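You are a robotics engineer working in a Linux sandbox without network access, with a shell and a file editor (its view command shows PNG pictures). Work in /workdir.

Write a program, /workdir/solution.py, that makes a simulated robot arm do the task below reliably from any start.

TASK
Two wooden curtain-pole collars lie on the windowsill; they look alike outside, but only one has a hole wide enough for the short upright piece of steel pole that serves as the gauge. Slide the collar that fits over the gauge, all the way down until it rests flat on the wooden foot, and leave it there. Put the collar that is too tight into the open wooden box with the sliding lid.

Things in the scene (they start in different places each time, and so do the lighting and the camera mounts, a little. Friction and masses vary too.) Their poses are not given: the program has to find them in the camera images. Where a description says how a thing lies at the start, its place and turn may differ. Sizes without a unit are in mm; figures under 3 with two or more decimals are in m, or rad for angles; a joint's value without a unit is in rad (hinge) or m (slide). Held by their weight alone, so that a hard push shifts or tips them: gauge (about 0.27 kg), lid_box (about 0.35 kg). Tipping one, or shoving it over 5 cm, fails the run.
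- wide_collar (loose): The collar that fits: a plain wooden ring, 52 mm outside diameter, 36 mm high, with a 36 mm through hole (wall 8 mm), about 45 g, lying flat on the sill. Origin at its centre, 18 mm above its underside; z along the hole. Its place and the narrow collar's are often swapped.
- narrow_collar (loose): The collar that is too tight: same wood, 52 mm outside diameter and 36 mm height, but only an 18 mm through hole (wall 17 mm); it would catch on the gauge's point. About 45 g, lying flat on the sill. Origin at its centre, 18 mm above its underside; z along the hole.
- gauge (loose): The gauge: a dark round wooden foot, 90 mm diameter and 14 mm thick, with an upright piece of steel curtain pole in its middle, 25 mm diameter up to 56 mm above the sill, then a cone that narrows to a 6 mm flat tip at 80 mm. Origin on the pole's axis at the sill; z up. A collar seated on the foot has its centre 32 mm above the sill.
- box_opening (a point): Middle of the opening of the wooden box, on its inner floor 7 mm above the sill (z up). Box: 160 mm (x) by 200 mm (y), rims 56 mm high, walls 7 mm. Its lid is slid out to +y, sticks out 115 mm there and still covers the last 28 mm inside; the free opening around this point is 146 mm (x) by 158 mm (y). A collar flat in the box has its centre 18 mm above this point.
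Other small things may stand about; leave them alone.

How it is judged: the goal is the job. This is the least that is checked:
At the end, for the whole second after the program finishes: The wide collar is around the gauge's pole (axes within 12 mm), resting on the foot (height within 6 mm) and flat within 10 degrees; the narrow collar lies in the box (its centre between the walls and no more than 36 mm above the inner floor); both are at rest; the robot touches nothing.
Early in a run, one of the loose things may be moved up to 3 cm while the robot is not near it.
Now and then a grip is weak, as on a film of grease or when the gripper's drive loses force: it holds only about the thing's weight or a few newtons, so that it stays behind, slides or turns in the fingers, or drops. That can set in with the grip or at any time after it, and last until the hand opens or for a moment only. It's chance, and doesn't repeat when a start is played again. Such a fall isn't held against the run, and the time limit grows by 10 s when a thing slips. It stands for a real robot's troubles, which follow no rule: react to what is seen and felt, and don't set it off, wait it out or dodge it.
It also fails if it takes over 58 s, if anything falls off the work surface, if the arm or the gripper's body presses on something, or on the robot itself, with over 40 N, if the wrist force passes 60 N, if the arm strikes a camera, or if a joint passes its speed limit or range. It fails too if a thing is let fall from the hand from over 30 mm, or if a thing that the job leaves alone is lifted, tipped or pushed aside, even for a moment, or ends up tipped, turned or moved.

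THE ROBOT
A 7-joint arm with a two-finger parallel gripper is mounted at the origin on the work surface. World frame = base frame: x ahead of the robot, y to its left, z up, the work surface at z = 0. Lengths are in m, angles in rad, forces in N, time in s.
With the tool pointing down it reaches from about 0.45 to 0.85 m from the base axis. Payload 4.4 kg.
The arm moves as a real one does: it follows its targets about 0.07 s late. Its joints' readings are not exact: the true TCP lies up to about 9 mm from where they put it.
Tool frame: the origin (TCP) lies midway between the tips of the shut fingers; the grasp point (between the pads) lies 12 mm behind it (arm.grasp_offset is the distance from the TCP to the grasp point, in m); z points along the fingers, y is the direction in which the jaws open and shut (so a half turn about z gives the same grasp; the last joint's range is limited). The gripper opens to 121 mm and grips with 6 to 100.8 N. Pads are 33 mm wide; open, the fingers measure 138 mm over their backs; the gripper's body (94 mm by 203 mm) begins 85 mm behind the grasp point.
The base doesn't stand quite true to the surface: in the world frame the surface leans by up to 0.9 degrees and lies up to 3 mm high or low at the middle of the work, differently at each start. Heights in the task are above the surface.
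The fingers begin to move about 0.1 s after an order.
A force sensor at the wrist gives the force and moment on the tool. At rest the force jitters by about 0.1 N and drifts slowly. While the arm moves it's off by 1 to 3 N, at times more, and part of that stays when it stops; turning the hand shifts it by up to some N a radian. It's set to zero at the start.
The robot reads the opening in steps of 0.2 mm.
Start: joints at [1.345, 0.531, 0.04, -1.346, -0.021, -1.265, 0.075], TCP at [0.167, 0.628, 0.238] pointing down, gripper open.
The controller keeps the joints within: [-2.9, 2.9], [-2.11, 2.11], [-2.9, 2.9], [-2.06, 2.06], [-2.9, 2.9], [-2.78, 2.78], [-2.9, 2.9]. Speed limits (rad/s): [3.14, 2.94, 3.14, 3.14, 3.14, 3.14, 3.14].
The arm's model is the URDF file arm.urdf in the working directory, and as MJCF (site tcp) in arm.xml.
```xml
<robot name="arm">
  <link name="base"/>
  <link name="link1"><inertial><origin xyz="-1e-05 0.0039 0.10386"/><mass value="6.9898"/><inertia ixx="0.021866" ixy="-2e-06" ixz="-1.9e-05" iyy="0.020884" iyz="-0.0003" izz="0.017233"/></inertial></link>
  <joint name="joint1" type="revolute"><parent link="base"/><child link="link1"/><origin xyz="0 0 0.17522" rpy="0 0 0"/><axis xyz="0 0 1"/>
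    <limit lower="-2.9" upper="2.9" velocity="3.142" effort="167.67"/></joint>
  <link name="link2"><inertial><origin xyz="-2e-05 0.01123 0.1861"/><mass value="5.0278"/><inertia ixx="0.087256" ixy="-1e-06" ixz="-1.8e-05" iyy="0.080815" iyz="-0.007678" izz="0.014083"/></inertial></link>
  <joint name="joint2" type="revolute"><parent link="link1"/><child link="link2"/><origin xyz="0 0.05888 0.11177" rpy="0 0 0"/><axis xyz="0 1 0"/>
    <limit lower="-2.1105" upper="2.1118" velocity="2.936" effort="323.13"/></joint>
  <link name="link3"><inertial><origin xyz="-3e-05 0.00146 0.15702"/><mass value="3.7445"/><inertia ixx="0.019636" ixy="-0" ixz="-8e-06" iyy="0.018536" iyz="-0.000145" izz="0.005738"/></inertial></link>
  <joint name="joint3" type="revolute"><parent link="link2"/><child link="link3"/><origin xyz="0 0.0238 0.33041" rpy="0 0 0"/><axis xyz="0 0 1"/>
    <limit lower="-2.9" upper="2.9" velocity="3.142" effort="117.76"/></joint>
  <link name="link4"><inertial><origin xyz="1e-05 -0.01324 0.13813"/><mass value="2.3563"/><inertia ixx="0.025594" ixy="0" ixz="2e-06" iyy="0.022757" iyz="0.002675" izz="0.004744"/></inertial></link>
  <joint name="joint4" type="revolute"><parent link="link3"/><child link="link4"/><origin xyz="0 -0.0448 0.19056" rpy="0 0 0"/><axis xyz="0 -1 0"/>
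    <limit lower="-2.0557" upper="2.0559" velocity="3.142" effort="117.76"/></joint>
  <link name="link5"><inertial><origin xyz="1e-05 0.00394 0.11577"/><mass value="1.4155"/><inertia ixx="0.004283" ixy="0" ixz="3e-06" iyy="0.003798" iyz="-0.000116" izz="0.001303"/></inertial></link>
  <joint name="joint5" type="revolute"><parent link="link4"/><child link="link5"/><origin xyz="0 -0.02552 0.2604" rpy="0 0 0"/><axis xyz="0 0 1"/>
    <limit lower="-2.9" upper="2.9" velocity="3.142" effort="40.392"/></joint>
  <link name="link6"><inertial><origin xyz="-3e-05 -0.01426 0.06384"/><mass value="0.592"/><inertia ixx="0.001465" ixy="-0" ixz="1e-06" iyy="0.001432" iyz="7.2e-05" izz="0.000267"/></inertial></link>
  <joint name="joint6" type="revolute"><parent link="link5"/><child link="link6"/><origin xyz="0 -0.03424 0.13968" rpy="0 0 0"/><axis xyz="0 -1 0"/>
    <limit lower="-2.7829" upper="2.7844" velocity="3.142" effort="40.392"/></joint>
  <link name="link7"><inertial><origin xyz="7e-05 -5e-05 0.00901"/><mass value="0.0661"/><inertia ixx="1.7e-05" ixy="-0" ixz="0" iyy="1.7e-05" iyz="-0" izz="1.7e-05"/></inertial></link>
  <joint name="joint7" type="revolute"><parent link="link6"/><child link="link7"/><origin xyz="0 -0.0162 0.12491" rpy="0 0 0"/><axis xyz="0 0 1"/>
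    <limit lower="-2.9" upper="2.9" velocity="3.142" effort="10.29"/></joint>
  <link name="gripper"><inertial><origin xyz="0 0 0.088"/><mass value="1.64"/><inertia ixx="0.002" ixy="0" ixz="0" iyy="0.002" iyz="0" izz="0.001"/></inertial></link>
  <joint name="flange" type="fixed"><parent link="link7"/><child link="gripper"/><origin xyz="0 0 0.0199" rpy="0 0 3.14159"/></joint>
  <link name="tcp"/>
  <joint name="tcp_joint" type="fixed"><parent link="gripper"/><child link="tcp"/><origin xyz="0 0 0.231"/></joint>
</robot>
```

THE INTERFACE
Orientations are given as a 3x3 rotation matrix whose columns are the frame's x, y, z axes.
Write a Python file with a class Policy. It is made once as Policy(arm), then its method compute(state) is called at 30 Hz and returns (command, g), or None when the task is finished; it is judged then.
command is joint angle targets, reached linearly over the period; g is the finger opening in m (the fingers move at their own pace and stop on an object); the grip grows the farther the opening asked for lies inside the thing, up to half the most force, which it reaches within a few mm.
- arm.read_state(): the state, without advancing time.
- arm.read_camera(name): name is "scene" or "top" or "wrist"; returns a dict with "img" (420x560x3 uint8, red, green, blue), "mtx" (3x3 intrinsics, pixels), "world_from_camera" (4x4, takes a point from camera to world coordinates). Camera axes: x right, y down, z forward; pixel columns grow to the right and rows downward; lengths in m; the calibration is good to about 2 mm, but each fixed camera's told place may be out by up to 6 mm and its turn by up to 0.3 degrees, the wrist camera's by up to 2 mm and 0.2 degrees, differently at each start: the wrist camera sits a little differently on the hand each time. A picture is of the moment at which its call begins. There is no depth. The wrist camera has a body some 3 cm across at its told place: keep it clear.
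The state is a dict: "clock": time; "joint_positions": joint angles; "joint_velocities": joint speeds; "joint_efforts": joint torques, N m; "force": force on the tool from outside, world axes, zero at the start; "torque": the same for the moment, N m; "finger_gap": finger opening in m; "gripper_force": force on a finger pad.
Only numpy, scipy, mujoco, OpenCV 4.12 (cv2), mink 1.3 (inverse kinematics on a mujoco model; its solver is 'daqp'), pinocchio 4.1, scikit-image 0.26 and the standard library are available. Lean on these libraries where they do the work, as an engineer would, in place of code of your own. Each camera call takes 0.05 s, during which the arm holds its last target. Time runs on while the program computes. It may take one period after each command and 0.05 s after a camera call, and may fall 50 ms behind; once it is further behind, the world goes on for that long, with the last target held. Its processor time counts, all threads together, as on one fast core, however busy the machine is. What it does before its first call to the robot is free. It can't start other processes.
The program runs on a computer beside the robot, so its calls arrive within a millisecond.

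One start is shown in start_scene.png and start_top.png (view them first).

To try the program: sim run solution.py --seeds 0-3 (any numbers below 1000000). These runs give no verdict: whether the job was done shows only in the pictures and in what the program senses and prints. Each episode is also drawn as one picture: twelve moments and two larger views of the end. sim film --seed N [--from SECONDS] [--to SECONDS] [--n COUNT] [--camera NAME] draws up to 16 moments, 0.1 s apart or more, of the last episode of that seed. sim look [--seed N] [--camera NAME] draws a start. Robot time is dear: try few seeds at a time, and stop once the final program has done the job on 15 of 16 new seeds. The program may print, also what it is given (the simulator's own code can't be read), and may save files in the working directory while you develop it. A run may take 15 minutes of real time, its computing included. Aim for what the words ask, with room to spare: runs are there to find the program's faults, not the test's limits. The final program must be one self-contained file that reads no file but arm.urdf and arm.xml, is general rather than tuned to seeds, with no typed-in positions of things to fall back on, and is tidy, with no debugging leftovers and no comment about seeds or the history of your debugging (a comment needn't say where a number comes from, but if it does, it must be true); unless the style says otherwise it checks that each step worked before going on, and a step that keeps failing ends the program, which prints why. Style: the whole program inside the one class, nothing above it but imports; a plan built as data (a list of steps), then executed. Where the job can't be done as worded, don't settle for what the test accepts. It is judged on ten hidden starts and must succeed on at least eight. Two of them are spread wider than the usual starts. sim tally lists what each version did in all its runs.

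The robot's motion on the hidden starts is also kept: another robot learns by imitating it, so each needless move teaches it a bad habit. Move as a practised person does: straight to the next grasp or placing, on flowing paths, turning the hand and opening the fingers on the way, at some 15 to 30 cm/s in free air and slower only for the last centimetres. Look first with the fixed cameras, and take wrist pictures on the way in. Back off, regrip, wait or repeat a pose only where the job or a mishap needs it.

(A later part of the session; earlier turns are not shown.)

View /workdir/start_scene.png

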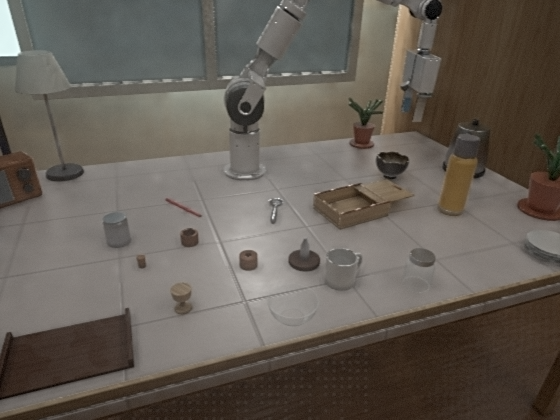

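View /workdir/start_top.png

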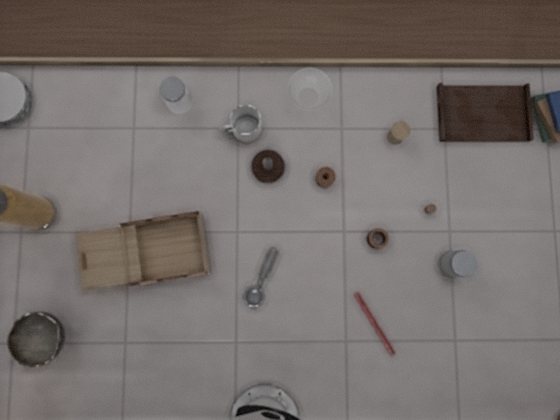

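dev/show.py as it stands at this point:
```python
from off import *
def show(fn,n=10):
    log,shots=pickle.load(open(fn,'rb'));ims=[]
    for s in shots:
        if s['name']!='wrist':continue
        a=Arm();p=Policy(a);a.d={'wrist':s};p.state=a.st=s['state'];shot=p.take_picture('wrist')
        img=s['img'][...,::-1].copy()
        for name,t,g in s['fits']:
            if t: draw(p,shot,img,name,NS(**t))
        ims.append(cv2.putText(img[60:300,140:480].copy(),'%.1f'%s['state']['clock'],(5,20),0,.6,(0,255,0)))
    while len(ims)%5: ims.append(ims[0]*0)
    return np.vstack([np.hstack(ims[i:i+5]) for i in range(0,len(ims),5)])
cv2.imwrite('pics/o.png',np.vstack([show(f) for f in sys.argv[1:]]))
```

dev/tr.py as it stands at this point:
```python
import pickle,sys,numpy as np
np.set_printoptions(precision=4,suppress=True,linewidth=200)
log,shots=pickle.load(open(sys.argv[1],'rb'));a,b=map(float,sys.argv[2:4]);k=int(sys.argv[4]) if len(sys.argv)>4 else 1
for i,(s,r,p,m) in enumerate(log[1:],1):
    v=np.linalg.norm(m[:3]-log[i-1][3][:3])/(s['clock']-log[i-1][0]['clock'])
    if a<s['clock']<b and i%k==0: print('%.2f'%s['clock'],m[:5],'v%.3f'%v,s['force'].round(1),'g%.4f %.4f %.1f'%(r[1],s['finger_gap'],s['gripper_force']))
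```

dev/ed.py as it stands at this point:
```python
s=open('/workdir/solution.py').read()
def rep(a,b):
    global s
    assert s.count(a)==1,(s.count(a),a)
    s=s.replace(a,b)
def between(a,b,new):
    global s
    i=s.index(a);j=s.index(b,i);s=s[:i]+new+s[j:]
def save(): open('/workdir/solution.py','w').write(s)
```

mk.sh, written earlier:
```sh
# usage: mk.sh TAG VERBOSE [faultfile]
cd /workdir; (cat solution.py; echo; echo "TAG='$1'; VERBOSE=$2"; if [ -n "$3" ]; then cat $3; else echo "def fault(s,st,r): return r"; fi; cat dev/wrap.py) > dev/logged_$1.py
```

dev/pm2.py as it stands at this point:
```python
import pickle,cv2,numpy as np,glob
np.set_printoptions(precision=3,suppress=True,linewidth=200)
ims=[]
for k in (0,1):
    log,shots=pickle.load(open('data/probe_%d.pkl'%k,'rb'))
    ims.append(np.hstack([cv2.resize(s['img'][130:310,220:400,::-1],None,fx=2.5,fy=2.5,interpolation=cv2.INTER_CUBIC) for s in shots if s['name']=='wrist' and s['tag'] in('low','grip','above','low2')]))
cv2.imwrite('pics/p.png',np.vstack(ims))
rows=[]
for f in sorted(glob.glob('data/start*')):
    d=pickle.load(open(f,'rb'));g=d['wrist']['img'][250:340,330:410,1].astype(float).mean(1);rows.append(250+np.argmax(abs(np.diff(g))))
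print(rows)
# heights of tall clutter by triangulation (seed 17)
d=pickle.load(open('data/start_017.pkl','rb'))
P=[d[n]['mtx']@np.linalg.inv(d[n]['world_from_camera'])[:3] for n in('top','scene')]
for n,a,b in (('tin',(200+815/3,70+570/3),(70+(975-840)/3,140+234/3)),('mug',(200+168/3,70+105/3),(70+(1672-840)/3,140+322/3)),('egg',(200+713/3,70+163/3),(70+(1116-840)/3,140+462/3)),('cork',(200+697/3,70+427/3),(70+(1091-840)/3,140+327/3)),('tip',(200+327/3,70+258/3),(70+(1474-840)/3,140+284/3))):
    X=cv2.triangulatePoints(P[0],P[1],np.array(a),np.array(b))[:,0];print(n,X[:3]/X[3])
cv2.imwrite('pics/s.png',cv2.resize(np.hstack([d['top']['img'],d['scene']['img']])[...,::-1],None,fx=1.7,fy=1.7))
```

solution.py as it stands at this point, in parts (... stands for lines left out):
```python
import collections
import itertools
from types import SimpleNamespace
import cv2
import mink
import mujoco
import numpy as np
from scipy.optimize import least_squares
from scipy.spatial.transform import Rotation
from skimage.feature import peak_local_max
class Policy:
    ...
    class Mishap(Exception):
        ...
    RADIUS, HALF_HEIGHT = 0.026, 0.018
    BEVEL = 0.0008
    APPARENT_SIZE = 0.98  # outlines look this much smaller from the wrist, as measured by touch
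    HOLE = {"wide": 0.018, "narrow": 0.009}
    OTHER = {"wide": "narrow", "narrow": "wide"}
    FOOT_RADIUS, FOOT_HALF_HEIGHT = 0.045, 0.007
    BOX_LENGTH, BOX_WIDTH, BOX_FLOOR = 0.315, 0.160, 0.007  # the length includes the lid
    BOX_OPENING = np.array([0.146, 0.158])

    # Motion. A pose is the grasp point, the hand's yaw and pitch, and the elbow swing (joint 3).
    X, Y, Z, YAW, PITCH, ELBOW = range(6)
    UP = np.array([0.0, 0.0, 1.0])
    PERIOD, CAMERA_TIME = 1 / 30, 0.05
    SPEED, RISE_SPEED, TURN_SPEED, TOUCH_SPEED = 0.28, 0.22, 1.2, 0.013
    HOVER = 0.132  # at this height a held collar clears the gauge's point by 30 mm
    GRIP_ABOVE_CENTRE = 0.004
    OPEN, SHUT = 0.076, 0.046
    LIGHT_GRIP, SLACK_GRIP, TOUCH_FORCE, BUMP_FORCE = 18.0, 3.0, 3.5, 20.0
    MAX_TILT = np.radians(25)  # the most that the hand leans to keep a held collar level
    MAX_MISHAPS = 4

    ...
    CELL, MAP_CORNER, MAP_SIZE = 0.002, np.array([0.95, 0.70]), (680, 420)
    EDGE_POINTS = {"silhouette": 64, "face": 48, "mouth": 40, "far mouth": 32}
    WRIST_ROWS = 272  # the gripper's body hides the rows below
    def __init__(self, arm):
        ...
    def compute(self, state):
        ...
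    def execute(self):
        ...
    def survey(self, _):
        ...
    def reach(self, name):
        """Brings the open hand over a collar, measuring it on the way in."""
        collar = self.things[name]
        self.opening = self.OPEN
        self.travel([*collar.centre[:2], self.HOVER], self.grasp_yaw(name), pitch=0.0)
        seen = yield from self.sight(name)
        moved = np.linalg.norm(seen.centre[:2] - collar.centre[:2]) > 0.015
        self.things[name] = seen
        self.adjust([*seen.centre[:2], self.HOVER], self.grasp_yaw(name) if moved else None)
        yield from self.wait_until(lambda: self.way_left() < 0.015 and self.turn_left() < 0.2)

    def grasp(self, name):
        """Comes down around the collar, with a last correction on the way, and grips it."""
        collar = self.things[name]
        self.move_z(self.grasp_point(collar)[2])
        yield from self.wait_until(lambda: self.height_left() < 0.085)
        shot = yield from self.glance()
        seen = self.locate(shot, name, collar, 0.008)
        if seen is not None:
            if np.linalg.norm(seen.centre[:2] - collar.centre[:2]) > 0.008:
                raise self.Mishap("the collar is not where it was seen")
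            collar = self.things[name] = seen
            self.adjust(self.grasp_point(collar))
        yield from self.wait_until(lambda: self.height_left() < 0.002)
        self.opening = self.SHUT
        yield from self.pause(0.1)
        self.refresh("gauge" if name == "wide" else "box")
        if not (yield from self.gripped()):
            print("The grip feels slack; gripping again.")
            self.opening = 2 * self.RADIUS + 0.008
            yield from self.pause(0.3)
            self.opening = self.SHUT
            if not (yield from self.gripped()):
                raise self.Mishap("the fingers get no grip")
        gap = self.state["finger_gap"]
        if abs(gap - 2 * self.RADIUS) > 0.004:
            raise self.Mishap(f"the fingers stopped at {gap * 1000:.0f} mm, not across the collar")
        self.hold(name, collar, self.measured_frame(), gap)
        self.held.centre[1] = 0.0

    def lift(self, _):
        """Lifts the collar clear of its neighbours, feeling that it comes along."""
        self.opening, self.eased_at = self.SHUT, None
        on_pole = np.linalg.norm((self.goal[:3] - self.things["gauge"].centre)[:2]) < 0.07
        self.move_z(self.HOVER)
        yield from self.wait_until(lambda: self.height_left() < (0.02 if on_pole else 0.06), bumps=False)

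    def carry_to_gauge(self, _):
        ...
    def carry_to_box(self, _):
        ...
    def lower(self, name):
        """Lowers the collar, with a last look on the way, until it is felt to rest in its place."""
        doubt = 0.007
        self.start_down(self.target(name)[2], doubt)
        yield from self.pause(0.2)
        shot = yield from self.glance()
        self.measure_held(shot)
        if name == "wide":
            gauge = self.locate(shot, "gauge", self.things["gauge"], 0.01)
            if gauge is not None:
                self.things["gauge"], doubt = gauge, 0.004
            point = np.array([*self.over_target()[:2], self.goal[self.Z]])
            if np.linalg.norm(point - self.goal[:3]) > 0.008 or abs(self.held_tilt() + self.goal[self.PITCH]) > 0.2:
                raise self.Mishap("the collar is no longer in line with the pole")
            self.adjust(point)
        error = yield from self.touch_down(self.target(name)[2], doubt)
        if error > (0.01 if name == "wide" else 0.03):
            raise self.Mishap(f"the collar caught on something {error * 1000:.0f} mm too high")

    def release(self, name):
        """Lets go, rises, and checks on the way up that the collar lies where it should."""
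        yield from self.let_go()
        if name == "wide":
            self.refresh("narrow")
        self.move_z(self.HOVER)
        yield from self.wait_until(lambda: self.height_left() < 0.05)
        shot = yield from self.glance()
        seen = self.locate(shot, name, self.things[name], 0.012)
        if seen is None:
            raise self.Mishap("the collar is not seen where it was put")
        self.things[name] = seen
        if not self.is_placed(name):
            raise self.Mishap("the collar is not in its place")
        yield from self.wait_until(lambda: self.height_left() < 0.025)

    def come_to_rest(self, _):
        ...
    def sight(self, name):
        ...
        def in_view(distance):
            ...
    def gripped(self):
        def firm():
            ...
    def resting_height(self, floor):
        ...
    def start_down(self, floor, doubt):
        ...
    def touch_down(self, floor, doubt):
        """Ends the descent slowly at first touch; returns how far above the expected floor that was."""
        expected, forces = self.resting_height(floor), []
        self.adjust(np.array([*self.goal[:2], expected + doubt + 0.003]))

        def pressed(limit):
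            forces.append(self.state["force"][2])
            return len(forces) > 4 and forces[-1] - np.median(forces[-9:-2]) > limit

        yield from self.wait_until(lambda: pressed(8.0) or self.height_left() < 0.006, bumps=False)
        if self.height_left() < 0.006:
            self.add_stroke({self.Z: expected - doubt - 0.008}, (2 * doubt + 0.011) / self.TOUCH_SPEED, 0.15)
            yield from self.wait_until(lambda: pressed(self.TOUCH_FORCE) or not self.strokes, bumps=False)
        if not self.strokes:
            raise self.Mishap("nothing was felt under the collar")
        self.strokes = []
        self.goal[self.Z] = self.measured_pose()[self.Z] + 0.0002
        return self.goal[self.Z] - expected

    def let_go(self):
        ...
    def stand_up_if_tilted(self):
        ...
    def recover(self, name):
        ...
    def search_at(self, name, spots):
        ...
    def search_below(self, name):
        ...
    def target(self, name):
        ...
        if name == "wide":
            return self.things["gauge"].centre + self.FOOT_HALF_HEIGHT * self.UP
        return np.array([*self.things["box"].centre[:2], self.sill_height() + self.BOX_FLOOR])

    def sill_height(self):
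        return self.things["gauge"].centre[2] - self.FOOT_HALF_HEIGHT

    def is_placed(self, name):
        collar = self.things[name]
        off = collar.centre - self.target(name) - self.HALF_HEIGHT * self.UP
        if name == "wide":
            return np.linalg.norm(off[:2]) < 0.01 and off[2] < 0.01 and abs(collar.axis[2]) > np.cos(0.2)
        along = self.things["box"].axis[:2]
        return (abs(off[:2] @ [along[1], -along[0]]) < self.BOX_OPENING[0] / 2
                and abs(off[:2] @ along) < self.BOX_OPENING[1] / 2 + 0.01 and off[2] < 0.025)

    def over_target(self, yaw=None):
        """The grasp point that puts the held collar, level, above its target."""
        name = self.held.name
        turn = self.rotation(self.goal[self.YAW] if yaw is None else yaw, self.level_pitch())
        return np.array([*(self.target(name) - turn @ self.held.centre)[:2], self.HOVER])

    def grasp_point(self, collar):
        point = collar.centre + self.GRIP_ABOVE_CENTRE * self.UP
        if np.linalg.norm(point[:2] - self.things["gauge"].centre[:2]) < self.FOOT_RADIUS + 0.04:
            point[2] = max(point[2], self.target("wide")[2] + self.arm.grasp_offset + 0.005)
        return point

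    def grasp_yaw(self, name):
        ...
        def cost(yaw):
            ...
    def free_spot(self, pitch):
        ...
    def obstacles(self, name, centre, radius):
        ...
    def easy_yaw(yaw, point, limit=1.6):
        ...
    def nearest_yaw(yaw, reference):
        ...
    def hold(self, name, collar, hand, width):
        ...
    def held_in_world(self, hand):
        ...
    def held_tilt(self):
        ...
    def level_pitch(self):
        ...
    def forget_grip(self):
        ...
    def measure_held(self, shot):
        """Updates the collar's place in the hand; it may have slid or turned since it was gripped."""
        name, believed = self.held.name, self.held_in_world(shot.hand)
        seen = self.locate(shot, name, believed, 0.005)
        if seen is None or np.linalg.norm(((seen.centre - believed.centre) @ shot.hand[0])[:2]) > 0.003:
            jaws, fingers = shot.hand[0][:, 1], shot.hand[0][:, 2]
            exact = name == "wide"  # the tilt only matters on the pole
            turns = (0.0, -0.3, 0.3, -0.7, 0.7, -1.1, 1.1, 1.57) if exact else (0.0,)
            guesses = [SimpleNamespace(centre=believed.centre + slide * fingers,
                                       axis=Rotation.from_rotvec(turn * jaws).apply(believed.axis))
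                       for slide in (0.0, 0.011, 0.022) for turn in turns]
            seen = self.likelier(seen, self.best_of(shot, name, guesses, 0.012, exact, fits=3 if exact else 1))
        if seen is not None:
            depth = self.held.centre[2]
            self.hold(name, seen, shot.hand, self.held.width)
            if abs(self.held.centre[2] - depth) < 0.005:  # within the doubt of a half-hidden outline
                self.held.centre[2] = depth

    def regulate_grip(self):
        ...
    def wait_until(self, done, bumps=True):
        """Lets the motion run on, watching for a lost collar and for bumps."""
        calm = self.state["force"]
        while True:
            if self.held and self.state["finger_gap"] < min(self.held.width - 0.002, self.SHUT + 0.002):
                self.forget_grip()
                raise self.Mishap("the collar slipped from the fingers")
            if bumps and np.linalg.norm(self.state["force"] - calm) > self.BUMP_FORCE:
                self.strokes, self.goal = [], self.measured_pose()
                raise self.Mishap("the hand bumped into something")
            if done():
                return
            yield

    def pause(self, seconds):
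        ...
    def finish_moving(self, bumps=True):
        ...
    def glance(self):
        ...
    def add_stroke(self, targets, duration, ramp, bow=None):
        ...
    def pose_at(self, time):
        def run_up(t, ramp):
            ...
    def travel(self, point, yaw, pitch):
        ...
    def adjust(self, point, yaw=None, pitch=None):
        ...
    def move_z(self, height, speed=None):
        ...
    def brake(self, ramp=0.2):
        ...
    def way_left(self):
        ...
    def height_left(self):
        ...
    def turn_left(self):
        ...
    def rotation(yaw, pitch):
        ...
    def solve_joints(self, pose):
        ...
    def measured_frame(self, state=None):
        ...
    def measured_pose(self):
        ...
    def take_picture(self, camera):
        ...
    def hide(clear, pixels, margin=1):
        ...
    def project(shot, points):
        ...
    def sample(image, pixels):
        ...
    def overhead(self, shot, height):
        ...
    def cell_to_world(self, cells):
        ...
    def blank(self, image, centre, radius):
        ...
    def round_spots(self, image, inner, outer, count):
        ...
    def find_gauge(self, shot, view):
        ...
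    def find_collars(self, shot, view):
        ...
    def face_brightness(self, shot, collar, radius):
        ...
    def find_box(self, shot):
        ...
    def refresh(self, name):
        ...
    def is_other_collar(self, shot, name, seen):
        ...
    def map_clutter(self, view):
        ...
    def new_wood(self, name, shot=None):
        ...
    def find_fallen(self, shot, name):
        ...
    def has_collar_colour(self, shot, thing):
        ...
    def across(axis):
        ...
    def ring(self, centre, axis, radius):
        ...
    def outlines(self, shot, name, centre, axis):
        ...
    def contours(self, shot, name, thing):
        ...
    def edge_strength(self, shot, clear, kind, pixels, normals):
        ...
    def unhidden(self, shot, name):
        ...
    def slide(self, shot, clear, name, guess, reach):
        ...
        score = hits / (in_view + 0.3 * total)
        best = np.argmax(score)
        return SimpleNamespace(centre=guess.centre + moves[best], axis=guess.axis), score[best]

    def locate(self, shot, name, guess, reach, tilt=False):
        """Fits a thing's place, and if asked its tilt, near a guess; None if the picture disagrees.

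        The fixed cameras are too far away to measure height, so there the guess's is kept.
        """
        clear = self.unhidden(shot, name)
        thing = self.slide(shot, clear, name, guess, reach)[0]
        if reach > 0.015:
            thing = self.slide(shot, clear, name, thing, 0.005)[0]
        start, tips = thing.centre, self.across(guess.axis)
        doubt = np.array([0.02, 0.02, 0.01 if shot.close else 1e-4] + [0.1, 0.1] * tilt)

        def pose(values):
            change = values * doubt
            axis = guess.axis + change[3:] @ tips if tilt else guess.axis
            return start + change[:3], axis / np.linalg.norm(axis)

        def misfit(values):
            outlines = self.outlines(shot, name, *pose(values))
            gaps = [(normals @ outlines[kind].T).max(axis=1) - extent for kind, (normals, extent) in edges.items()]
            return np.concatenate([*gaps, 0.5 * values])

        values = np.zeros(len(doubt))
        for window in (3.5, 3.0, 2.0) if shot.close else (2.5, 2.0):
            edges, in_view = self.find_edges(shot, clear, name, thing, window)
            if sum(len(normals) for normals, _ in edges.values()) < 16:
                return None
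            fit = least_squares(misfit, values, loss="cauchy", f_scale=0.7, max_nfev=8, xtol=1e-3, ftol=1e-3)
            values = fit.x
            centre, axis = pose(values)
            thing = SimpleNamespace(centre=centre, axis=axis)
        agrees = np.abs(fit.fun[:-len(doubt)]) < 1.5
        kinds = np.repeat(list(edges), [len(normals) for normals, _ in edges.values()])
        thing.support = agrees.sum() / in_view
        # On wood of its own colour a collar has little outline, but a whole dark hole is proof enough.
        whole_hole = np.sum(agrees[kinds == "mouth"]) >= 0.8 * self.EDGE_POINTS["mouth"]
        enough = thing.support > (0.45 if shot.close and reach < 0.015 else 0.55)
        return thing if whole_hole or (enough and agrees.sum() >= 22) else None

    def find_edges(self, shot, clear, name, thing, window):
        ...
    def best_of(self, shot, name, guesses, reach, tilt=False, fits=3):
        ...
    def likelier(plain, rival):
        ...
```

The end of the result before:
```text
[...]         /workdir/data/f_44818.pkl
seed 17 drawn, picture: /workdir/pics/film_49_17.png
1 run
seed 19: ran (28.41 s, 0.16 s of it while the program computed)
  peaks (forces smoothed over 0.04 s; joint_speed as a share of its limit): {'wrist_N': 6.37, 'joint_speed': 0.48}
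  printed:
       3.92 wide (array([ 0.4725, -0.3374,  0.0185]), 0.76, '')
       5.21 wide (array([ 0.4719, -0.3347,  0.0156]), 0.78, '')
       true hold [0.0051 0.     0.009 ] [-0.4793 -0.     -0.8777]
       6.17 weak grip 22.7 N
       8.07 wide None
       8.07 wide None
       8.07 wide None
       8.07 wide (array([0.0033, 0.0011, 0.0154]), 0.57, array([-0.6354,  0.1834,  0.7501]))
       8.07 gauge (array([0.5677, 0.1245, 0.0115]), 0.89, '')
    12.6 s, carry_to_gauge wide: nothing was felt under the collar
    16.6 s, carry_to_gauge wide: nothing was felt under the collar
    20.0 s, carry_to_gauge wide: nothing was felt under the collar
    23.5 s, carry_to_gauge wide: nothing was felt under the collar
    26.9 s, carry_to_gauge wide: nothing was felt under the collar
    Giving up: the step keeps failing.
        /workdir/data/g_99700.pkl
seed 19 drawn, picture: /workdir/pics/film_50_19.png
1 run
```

```bash
cd /workdir; python3 dev/show.py data/e_2930.pkl data/f_44818.pkl data/g_99700.pkl; python3 dev/tr.py data/g_99700.pkl 10.5 13 4
```

View /workdir/pics/o.png

```text
10.54 [ 0.5895  0.0002  0.0588 -1.5707 -0.2908] v0.030 [-0.3 -0.  -1.3] g0.0460 0.0506 17.4
10.68 [ 0.5902  0.0001  0.0578 -1.5706 -0.2907] v0.006 [-0.1 -0.1 -0.5] g0.0460 0.0506 17.4
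10.81 [ 0.5905  0.0001  0.0566 -1.5706 -0.2906] v0.013 [-0.3  0.1 -0.7] g0.0460 0.0506 17.4
10.94 [ 0.5902  0.0001  0.0545 -1.5707 -0.2907] v0.016 [ 0.  -0.1 -0.8] g0.0460 0.0506 17.4
11.07 [ 0.5901  0.0001  0.0525 -1.5707 -0.2907] v0.015 [ 0.1 -0.3 -0.5] g0.0460 0.0506 17.4
11.21 [ 0.59    0.0001  0.0507 -1.5707 -0.2907] v0.013 [ 0.  -0.  -0.4] g0.0460 0.0506 17.4
11.34 [ 0.59    0.0001  0.0489 -1.5707 -0.2907] v0.013 [ 0.1 -0.1 -0.6] g0.0460 0.0506 17.4
11.47 [ 0.59    0.0001  0.0472 -1.5707 -0.2907] v0.013 [-0.1 -0.3 -0.5] g0.0460 0.0506 17.4
11.61 [ 0.59    0.0001  0.0454 -1.5707 -0.2907] v0.013 [-0.1 -0.1 -0.5] g0.0460 0.0506 17.4
11.74 [ 0.59    0.0001  0.0437 -1.5707 -0.2907] v0.013 [-0.1 -0.1 -0.7] g0.0460 0.0506 17.4
11.88 [ 0.59    0.0001  0.042  -1.5707 -0.2907] v0.013 [-0.  -0.5 -0.6] g0.0460 0.0506 17.4
12.01 [ 0.59    0.0001  0.0402 -1.5707 -0.2907] v0.013 [-0.2 -0.3 -0.5] g0.0460 0.0506 17.4
12.14 [ 0.59    0.      0.0385 -1.5708 -0.2907] v0.013 [ 0.1  0.1 -0.3] g0.0460 0.0506 17.4
12.28 [ 0.59   -0.0001  0.0368 -1.5709 -0.2905] v0.013 [-0.  -0.3 -0.7] g0.0460 0.0506 17.4
12.41 [ 0.59   -0.0001  0.0351 -1.5709 -0.2905] v0.012 [-0.  -0.1  0.1] g0.0460 0.0506 17.4
12.54 [ 0.5901 -0.0001  0.0334 -1.5709 -0.2905] v0.012 [ 0.3 -0.6 -0. ] g0.0460 0.0506 17.4
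12.68 [ 0.5899 -0.0001  0.0326 -1.571  -0.2905] v0.001 [ 0.1 -0.3 -0.2] g0.0460 0.0506 17.4
12.81 [ 0.5891 -0.      0.0347 -1.5725 -0.2909] v0.045 [ 0.3 -0.  -2.6] g0.0460 0.0506 17.4
12.94 [ 0.5883 -0.0004  0.0511 -1.5727 -0.2911] v0.174 [ 0.2  0.  -2.6] g0.0460 0.0506 17.4
```

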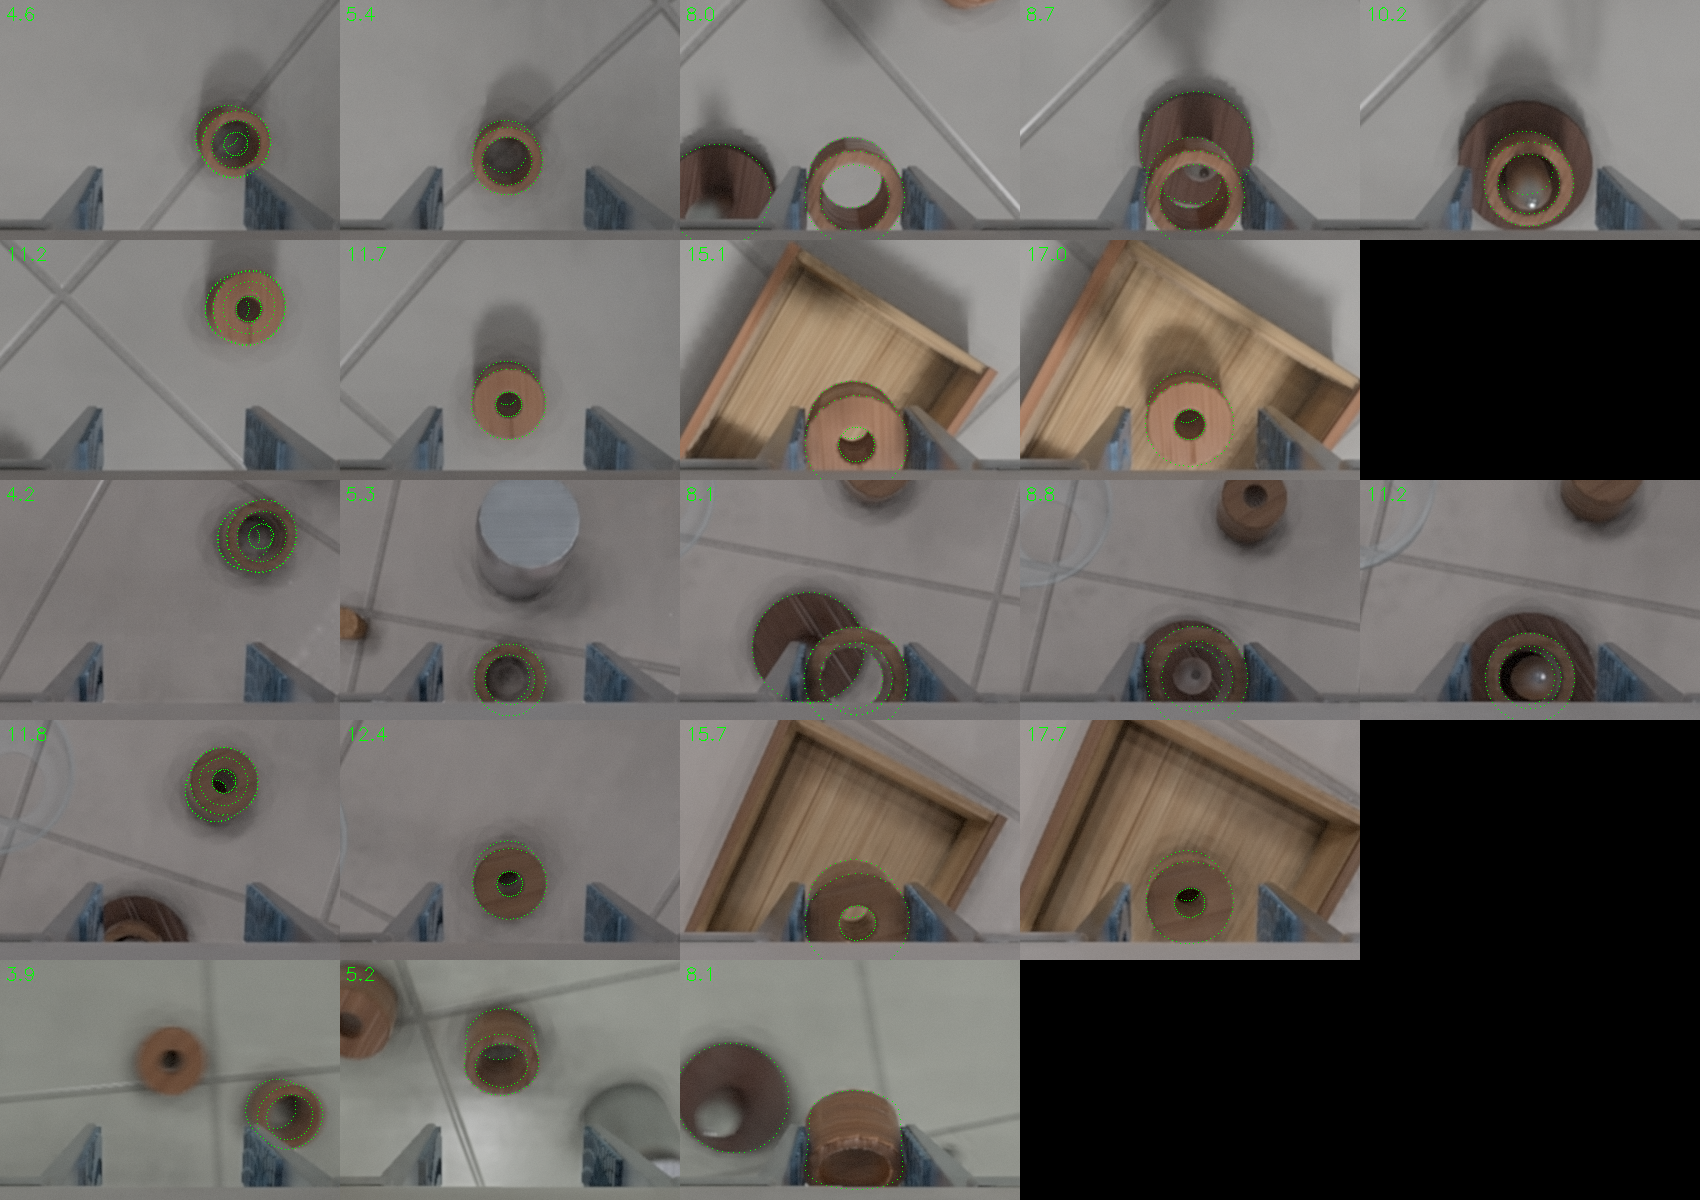

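```bash
cd /workdir/dev; python3 - <<'E'
from ed import *
rep('''{self.Z: expected - doubt - 0.008}, (2 * doubt + 0.011) / self.TOUCH_SPEED, 0.15)''','''{self.Z: self.goal[self.Z] - 0.04}, 0.04 / self.TOUCH_SPEED, 0.15)''')
rep('self.goal[:3]) > 0.008 or','self.goal[:3]) > 0.01 or')
rep('''        self.refresh("gauge" if name == "wide" else "box")
''','''        self.refresh("gauge" if name == "wide" else "box")
        if name == "wide" and abs(collar.axis[2]) > 0.98 and not self.near_gauge(collar.centre):
            # The collar, seen whole and from close by, tells the sill's height best.
            self.things["gauge"].centre[2] = collar.centre[2] - self.HALF_HEIGHT + self.FOOT_HALF_HEIGHT
''')
rep('''        on_pole = np.linalg.norm((self.goal[:3] - self.things["gauge"].centre)[:2]) < 0.07
        self.move_z(self.HOVER)
        yield from self.wait_until(lambda: self.height_left() < (0.02 if on_pole else 0.06), bumps=False)
''','''        self.move_z(self.HOVER)
        short_of_top = 0.02 if self.near_gauge(self.goal) else 0.06
        yield from self.wait_until(lambda: self.height_left() < short_of_top, bumps=False)
''')
rep('''        if np.linalg.norm(point[:2] - self.things["gauge"].centre[:2]) < self.FOOT_RADIUS + 0.04:
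''','''        if self.near_gauge(point):
''')
rep('''    def is_placed(''','''    def near_gauge(self, point):
        return np.linalg.norm(point[:2] - self.things["gauge"].centre[:2]) < self.FOOT_RADIUS + 0.04

    def is_placed(''')
rep('''        The fixed cameras are too far away to measure height, so there the guess's is kept.
''','''        Height shows only in apparent size. The top camera is too far away for that and the gauge is
        often half hidden, so for these the guess's height counts for more.
''')
rep('''        doubt = np.array([0.02, 0.02, 0.01 if shot.close else 1e-4] + [0.1, 0.1] * tilt)
''','''        height_doubt = 1e-4 if not shot.close else 8e-4 if name == "gauge" else 0.01
        doubt = np.array([0.02, 0.02, height_doubt] + [0.1, 0.1] * tilt)
''')
rep('''return np.concatenate([*gaps, 0.5 * values])''','''return np.concatenate([*gaps, np.repeat(0.5 * values / 3, 9)])''')
rep('''agrees = np.abs(fit.fun[:-len(doubt)]) < 1.5
        kinds = np.repeat(list(edges), [len(normals) for normals, _ in edges.values()])
''','''kinds = np.repeat(list(edges), [len(normals) for normals, _ in edges.values()])
        agrees = np.abs(fit.fun[:len(kinds)]) < 1.5
''')
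rep('''            return np.concatenate([*gaps, np.repeat(0.5 * values / 3, 9)])''','''            # The pull towards the guess is split up, or the robust loss would treat it as an outlier.
            return np.concatenate([*gaps, np.repeat(values / 6, 9)])''')
save()
E
cd ..; sh dev/mk.sh g 0 dev/f3c.py; sim run dev/logged_g.py --seeds 19; sh dev/mk.sh h 1; sim run dev/logged_h.py --seeds 20-25 | grep -v drawn
```

```text
seed 19: ran (29.49 s, 0.14 s of it while the program computed)
  peaks (forces smoothed over 0.04 s; joint_speed as a share of its limit): {'wrist_N': 28.4, 'joint_speed': 0.56}
  printed:
       true hold [0.0051 0.     0.009 ] [-0.4794 -0.0001 -0.8776]
       6.13 weak grip 7.0 N
       6.20 weak grip 20.2 N
       13.16 touch err -23.0 mm F 5.5 grip 20.1 [0.0053 0.0007 0.0145] floor 0.0032
    13.5 s, carry_to_gauge wide: the hand bumped into something
       19.41 touch err 7.1 mm F 23.1 grip 19.0 [ 0.0002 -0.0008 -0.0031] floor 0.0193
       27.18 touch err 0.2 mm F 4.3 grip 18.0 [-0.0001 -0.0008  0.0047] floor 0.0123
    Done at 28.2 s: the wide collar is on the gauge, the narrow one in the box.
        /workdir/data/g_99700.pkl
seed 19 drawn, picture: /workdir/pics/film_51_19.png
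1 run
seed 20: ran (18.77 s, 0.08 s of it while the program computed)
  peaks (forces smoothed over 0.04 s; joint_speed as a share of its limit): {'wrist_N': 21.31, 'joint_speed': 0.4}
  printed:
       3.73 wide (array([ 0.5462, -0.2715,  0.0289]), 0.74, '')
       3.73 narrow (array([ 0.5464, -0.2711,  0.0299]), 0.54, '')
       4.25 wide (array([ 0.546 , -0.2728,  0.0283]), 0.81, '')
       6.22 wide (array([0.0005, 0.0004, 0.0031]), 0.86, '')
       6.22 gauge (array([ 0.532 , -0.1031,  0.017 ]), 1.0, '')
       6.60 wide (array([0.0008, 0.0005, 0.0027]), 0.86, '')
       6.60 gauge (array([ 0.532 , -0.1031,  0.0171]), 1.0, '')
       7.92 touch err -2.1 mm F 20.7 grip 18.6 [0.0008 0.0005 0.0045] floor 0.0241
       8.53 wide (array([ 0.5317, -0.1029,  0.0404]), 0.73, '')
       9.52 narrow (array([ 0.478 , -0.3538,  0.0271]), 0.9, '')
       9.52 wide (array([ 0.4782, -0.354 ,  0.0264]), 0.55, '')
       10.07 narrow (array([ 0.4782, -0.3549,  0.0294]), 0.94, '')
       11.03 weak grip 21.2 N
       14.03 narrow (array([-0.0003,  0.0009,  0.004 ]), 0.61, '')
       16.42 touch err -12.1 mm F 24.8 grip 50.4 [-0.0003  0.0009  0.0045] floor 0.0171
       17.08 narrow (array([0.4774, 0.3181, 0.0376]), 0.74, '')
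    Done at 17.5 s: the wide collar is on the gauge, the narrow one in the box.
        /workdir/data/h_92060.pkl
seed 21: ran (17.31 s, 0.09 s of it while the program computed)
  peaks (forces smoothed over 0.04 s; joint_speed as a share of its limit): {'wrist_N': 15.16, 'joint_speed': 0.2}
  printed:
       3.41 wide (array([ 0.6123, -0.1709,  0.0292]), 0.93, '')
       3.41 narrow (array([ 0.6124, -0.1716,  0.0275]), 0.61, '')
       3.99 wide (array([ 0.6122, -0.1733,  0.0266]), 0.85, '')
       5.86 wide (array([-0.0014,  0.0011,  0.0093]), 0.72, '')
       5.86 gauge (array([0.5351, 0.0133, 0.0151]), 1.0, '')
       6.41 wide (array([-0.0009,  0.0009,  0.0072]), 0.78, '')
       6.41 gauge (array([0.5351, 0.0145, 0.0157]), 1.0, '')
       7.66 touch err -1.4 mm F 12.8 grip 18.0 [-0.0009  0.0009  0.0045] floor 0.0227
       8.28 wide (array([0.5356, 0.0145, 0.0395]), 0.73, '')
       9.43 narrow (array([ 0.522 , -0.3001,  0.0283]), 0.97, '')
       10.01 narrow (array([ 0.5215, -0.3013,  0.0285]), 0.96, '')
       13.41 narrow (array([-0.0006,  0.0011,  0.0024]), 0.66, '')
       15.03 touch err -2.3 mm F 9.5 grip 18.0 [-0.0006  0.0011  0.0045] floor 0.0157
       15.62 narrow (array([0.5976, 0.1987, 0.0333]), 0.88, '')
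    Done at 16.0 s: the wide collar is on the gauge, the narrow one in the box.
        /workdir/data/h_50592.pkl
seed 22: ran (17.46 s, 0.07 s of it while the program computed)
  peaks (forces smoothed over 0.04 s; joint_speed as a share of its limit): {'wrist_N': 15.9, 'joint_speed': 0.3}
  printed:
       3.99 wide (array([ 0.4333, -0.259 ,  0.023 ]), 0.88, '')
       3.99 narrow (array([ 0.4332, -0.2592,  0.0208]), 0.63, '')
       4.38 wide (array([ 0.4328, -0.2594,  0.0218]), 0.86, '')
       6.24 wide (array([-0.0015,  0.0014,  0.0092]), 0.7, '')
       6.24 gauge (array([ 0.5253, -0.0704,  0.012 ]), 0.95, '')
       6.79 wide (array([-0.0002,  0.0007,  0.0032]), 0.73, '')
       6.79 gauge (array([ 0.5253, -0.0696,  0.0113]), 0.94, '')
       8.11 touch err -1.7 mm F 15.8 grip 17.8 [-0.0002  0.0007  0.0047] floor 0.0183
       8.76 wide (array([ 0.5252, -0.0701,  0.0347]), 0.79, '')
       9.41 narrow (array([ 0.665 , -0.1757,  0.0199]), 0.87, '')
       9.41 wide (array([ 0.6654, -0.1755,  0.0198]), 0.52, '')
       10.03 narrow (array([ 0.6646, -0.176 ,  0.0205]), 0.9, '')
       13.39 narrow (array([-0.    ,  0.0009,  0.0015]), 0.86, '')
       15.14 touch err -3.6 mm F 9.2 grip 17.9 [-0.      0.0009  0.0044] floor 0.0113
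       15.78 narrow (array([0.4435, 0.2575, 0.0281]), 0.91, '')
    Done at 16.2 s: the wide collar is on the gauge, the narrow one in the box.
        /workdir/data/h_84474.pkl
seed 23: ran (17.02 s, 0.07 s of it while the program computed)
  peaks (forces smoothed over 0.04 s; joint_speed as a share of its limit): {'wrist_N': 13.93, 'joint_speed': 0.21}
  printed:
       3.66 wide (array([ 0.591 , -0.2524,  0.0301]), 0.79, '')
       3.66 narrow (array([ 0.591 , -0.2528,  0.029 ]), 0.6, '')
       4.21 wide (array([ 0.5914, -0.2529,  0.032 ]), 0.84, '')
       6.21 wide (array([0.0002, 0.0009, 0.004 ]), 0.86, '')
       6.21 gauge (array([ 0.6254, -0.0122,  0.0191]), 0.95, '')
       6.76 wide (array([0.0004, 0.0009, 0.0031]), 0.66, '')
       6.76 gauge (array([ 0.6251, -0.0111,  0.0195]), 1.0, '')
       7.91 touch err -0.3 mm F 13.4 grip 17.9 [0.0004 0.0009 0.0044] floor 0.0265
       8.53 wide (array([ 0.6244, -0.0112,  0.0434]), 0.69, '')
       9.28 narrow (array([ 0.5364, -0.125 ,  0.03  ]), 0.92, '')
       9.28 wide (array([ 0.5362, -0.1252,  0.0282]), 0.52, '')
       9.59 narrow (array([ 0.5363, -0.1255,  0.0286]), 0.92, '')
       12.89 narrow (array([0.0004, 0.0012, 0.0025]), 0.72, '')
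       14.74 touch err -5.8 mm F 5.9 grip 18.1 [0.0004 0.0012 0.0045] floor 0.0195
       15.34 narrow (array([0.4468, 0.3379, 0.0286]), 0.7, '')
    Done at 15.7 s: the wide collar is on the gauge, the narrow one in the box.
        /workdir/data/h_66959.pkl
seed 24: ran (17.82 s, 0.07 s of it while the program computed)
  peaks (forces smoothed over 0.04 s; joint_speed as a share of its limit): {'wrist_N': 17.96, 'joint_speed': 0.3}
  printed:
       3.46 wide (array([ 0.6303, -0.1988,  0.0253]), 0.95, '')
       3.46 narrow (array([ 0.6304, -0.1987,  0.0249]), 0.68, '')
       4.17 wide (array([ 0.6304, -0.2004,  0.0246]), 0.91, '')
       6.34 wide (array([-0.001 , -0.001 ,  0.0062]), 0.72, '')
       6.34 gauge (array([0.5399, 0.0562, 0.0134]), 0.98, '')
       6.86 wide (array([ 0.    , -0.0011,  0.0022]), 0.51, '')
       6.86 gauge (array([0.5399, 0.0565, 0.0139]), 1.0, '')
       7.94 touch err 1.0 mm F 15.7 grip 18.6 [ 0.     -0.0011  0.0045] floor 0.0209
       8.56 wide (array([0.5397, 0.0565, 0.0397]), 0.73, '')
       9.94 narrow (array([ 0.4541, -0.281 ,  0.021 ]), 0.94, '')
       10.46 narrow (array([ 0.4538, -0.2822,  0.0206]), 0.91, '')
       14.29 narrow (array([-0.0012, -0.0009,  0.0069]), 0.8, '')
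       15.54 touch err 3.1 mm F 16.4 grip 18.7 [-0.0012 -0.0009  0.0046] floor 0.0139
       16.14 narrow (array([0.4296, 0.33  , 0.0347]), 0.9, '')
    Done at 16.5 s: the wide collar is on the gauge, the narrow one in the box.
        /workdir/data/h_15751.pkl
seed 25: ran (16.39 s, 0.07 s of it while the program computed)
  peaks (forces smoothed over 0.04 s; joint_speed as a share of its limit): {'wrist_N': 22.3, 'joint_speed': 0.22}
  printed:
       3.23 wide (array([ 0.6061, -0.1169,  0.0248]), 0.84, '')
       3.23 narrow (array([ 0.6064, -0.1173,  0.0235]), 0.51, '')
       3.81 wide (array([ 0.6058, -0.1183,  0.0217]), 0.9, '')
       5.91 wide (array([-0.    , -0.0008,  0.005 ]), 0.7, '')
       5.91 gauge (array([0.5352, 0.0506, 0.0109]), 0.93, '')
       6.26 wide (array([ 0.0012, -0.0009, -0.0008]), 0.62, '')
       6.26 gauge (array([0.5356, 0.0502, 0.0122]), 0.97, '')
       7.24 touch err 3.3 mm F 29.4 grip 17.7 [ 0.0012 -0.0009 -0.0008] floor 0.0192
       7.89 wide (array([0.5353, 0.0506, 0.0365]), 0.76, '')
       8.84 narrow (array([ 0.4703, -0.1879,  0.0219]), 0.9, '')
       8.84 wide (array([ 0.4706, -0.188 ,  0.0219]), 0.57, '')
       9.43 narrow (array([ 0.4702, -0.1884,  0.0222]), 0.91, '')
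       12.39 narrow (array([-0.0003, -0.0003,  0.0065]), 0.79, '')
       14.07 touch err -2.7 mm F 17.8 grip 18.1 [-0.0003 -0.0003  0.0044] floor 0.0122
       14.71 narrow (array([0.4177, 0.1986, 0.0308]), 0.88, '')
    Done at 15.1 s: the wide collar is on the gauge, the narrow one in the box.
        /workdir/data/h_17200.pkl
6 run
```

```bash
cd /workdir; python3 - <<'E'
import pickle,cv2,numpy as np
d=pickle.load(open('data/start_017.pkl','rb'))
P=[d[n]['mtx']@np.linalg.inv(d[n]['world_from_camera'])[:3] for n in('top','scene')]
for n,a,b in (('jar',(337,158),(1640,404)),('mug',(437,178),(1547,423)),('tin',(803,441),(1150,371)),('collar',(628,296),(1326,431)),('tip',(525,265),(1430,400))):
    X=cv2.triangulatePoints(P[0],P[1],np.array(a)/1.7-.2,(np.array(b)-[952,0])/1.7-.2)[:,0];print(n,X[:3]/X[3])
E
cd dev; python3 - <<'E'
from ed import *
import ed,re
rep('np.linalg.norm(self.state["force"] - calm) > self.BUMP_FORCE','np.linalg.norm(self.state["force"]) > calm + self.BUMP_FORCE')
rep('calm = self.state["force"]','calm = np.linalg.norm(self.state["force"])')
rep('''            if abs(self.held.centre[2] - depth) < 0.005:  # within the doubt of a half-hidden outline
''','''            if self.held.centre[2] < depth + 0.006:  # a slide is downward, and a small one cannot be told
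''')
rep('[:2], self.HOVER])\n\n    def grasp_point','[:2], self.goal[self.Z]])\n\n    def grasp_point')
rep('''            point = np.array([*self.over_target()[:2], self.goal[self.Z]])
''','''            point = self.over_target()
''')
rep('self.adjust([*seen.centre[:2], self.HOVER],','self.adjust([*seen.centre[:2], self.goal[self.Z]],')
ed.s=ed.s.replace('self.HOVER','self.hover_height()')
rep('''    def near_gauge''','''    def hover_height(self):
        return self.sill_height() + self.HOVER

    def near_gauge''')
rep('HOVER = 0.132  # at this height a held collar clears the gauge\'s point by 30 mm','HOVER = 0.13  # this far above the sill a held collar clears the gauge\'s point by 28 mm')
save()
E
```

```text
jar [0.79287879 0.20278265 0.08906212]
mug [0.76881266 0.05461794 0.07602615]
tin [ 0.38738512 -0.48417762  0.06907427]
collar [ 0.60282152 -0.24098017  0.02686   ]
tip [ 0.6393664  -0.07998761  0.06967722]
```

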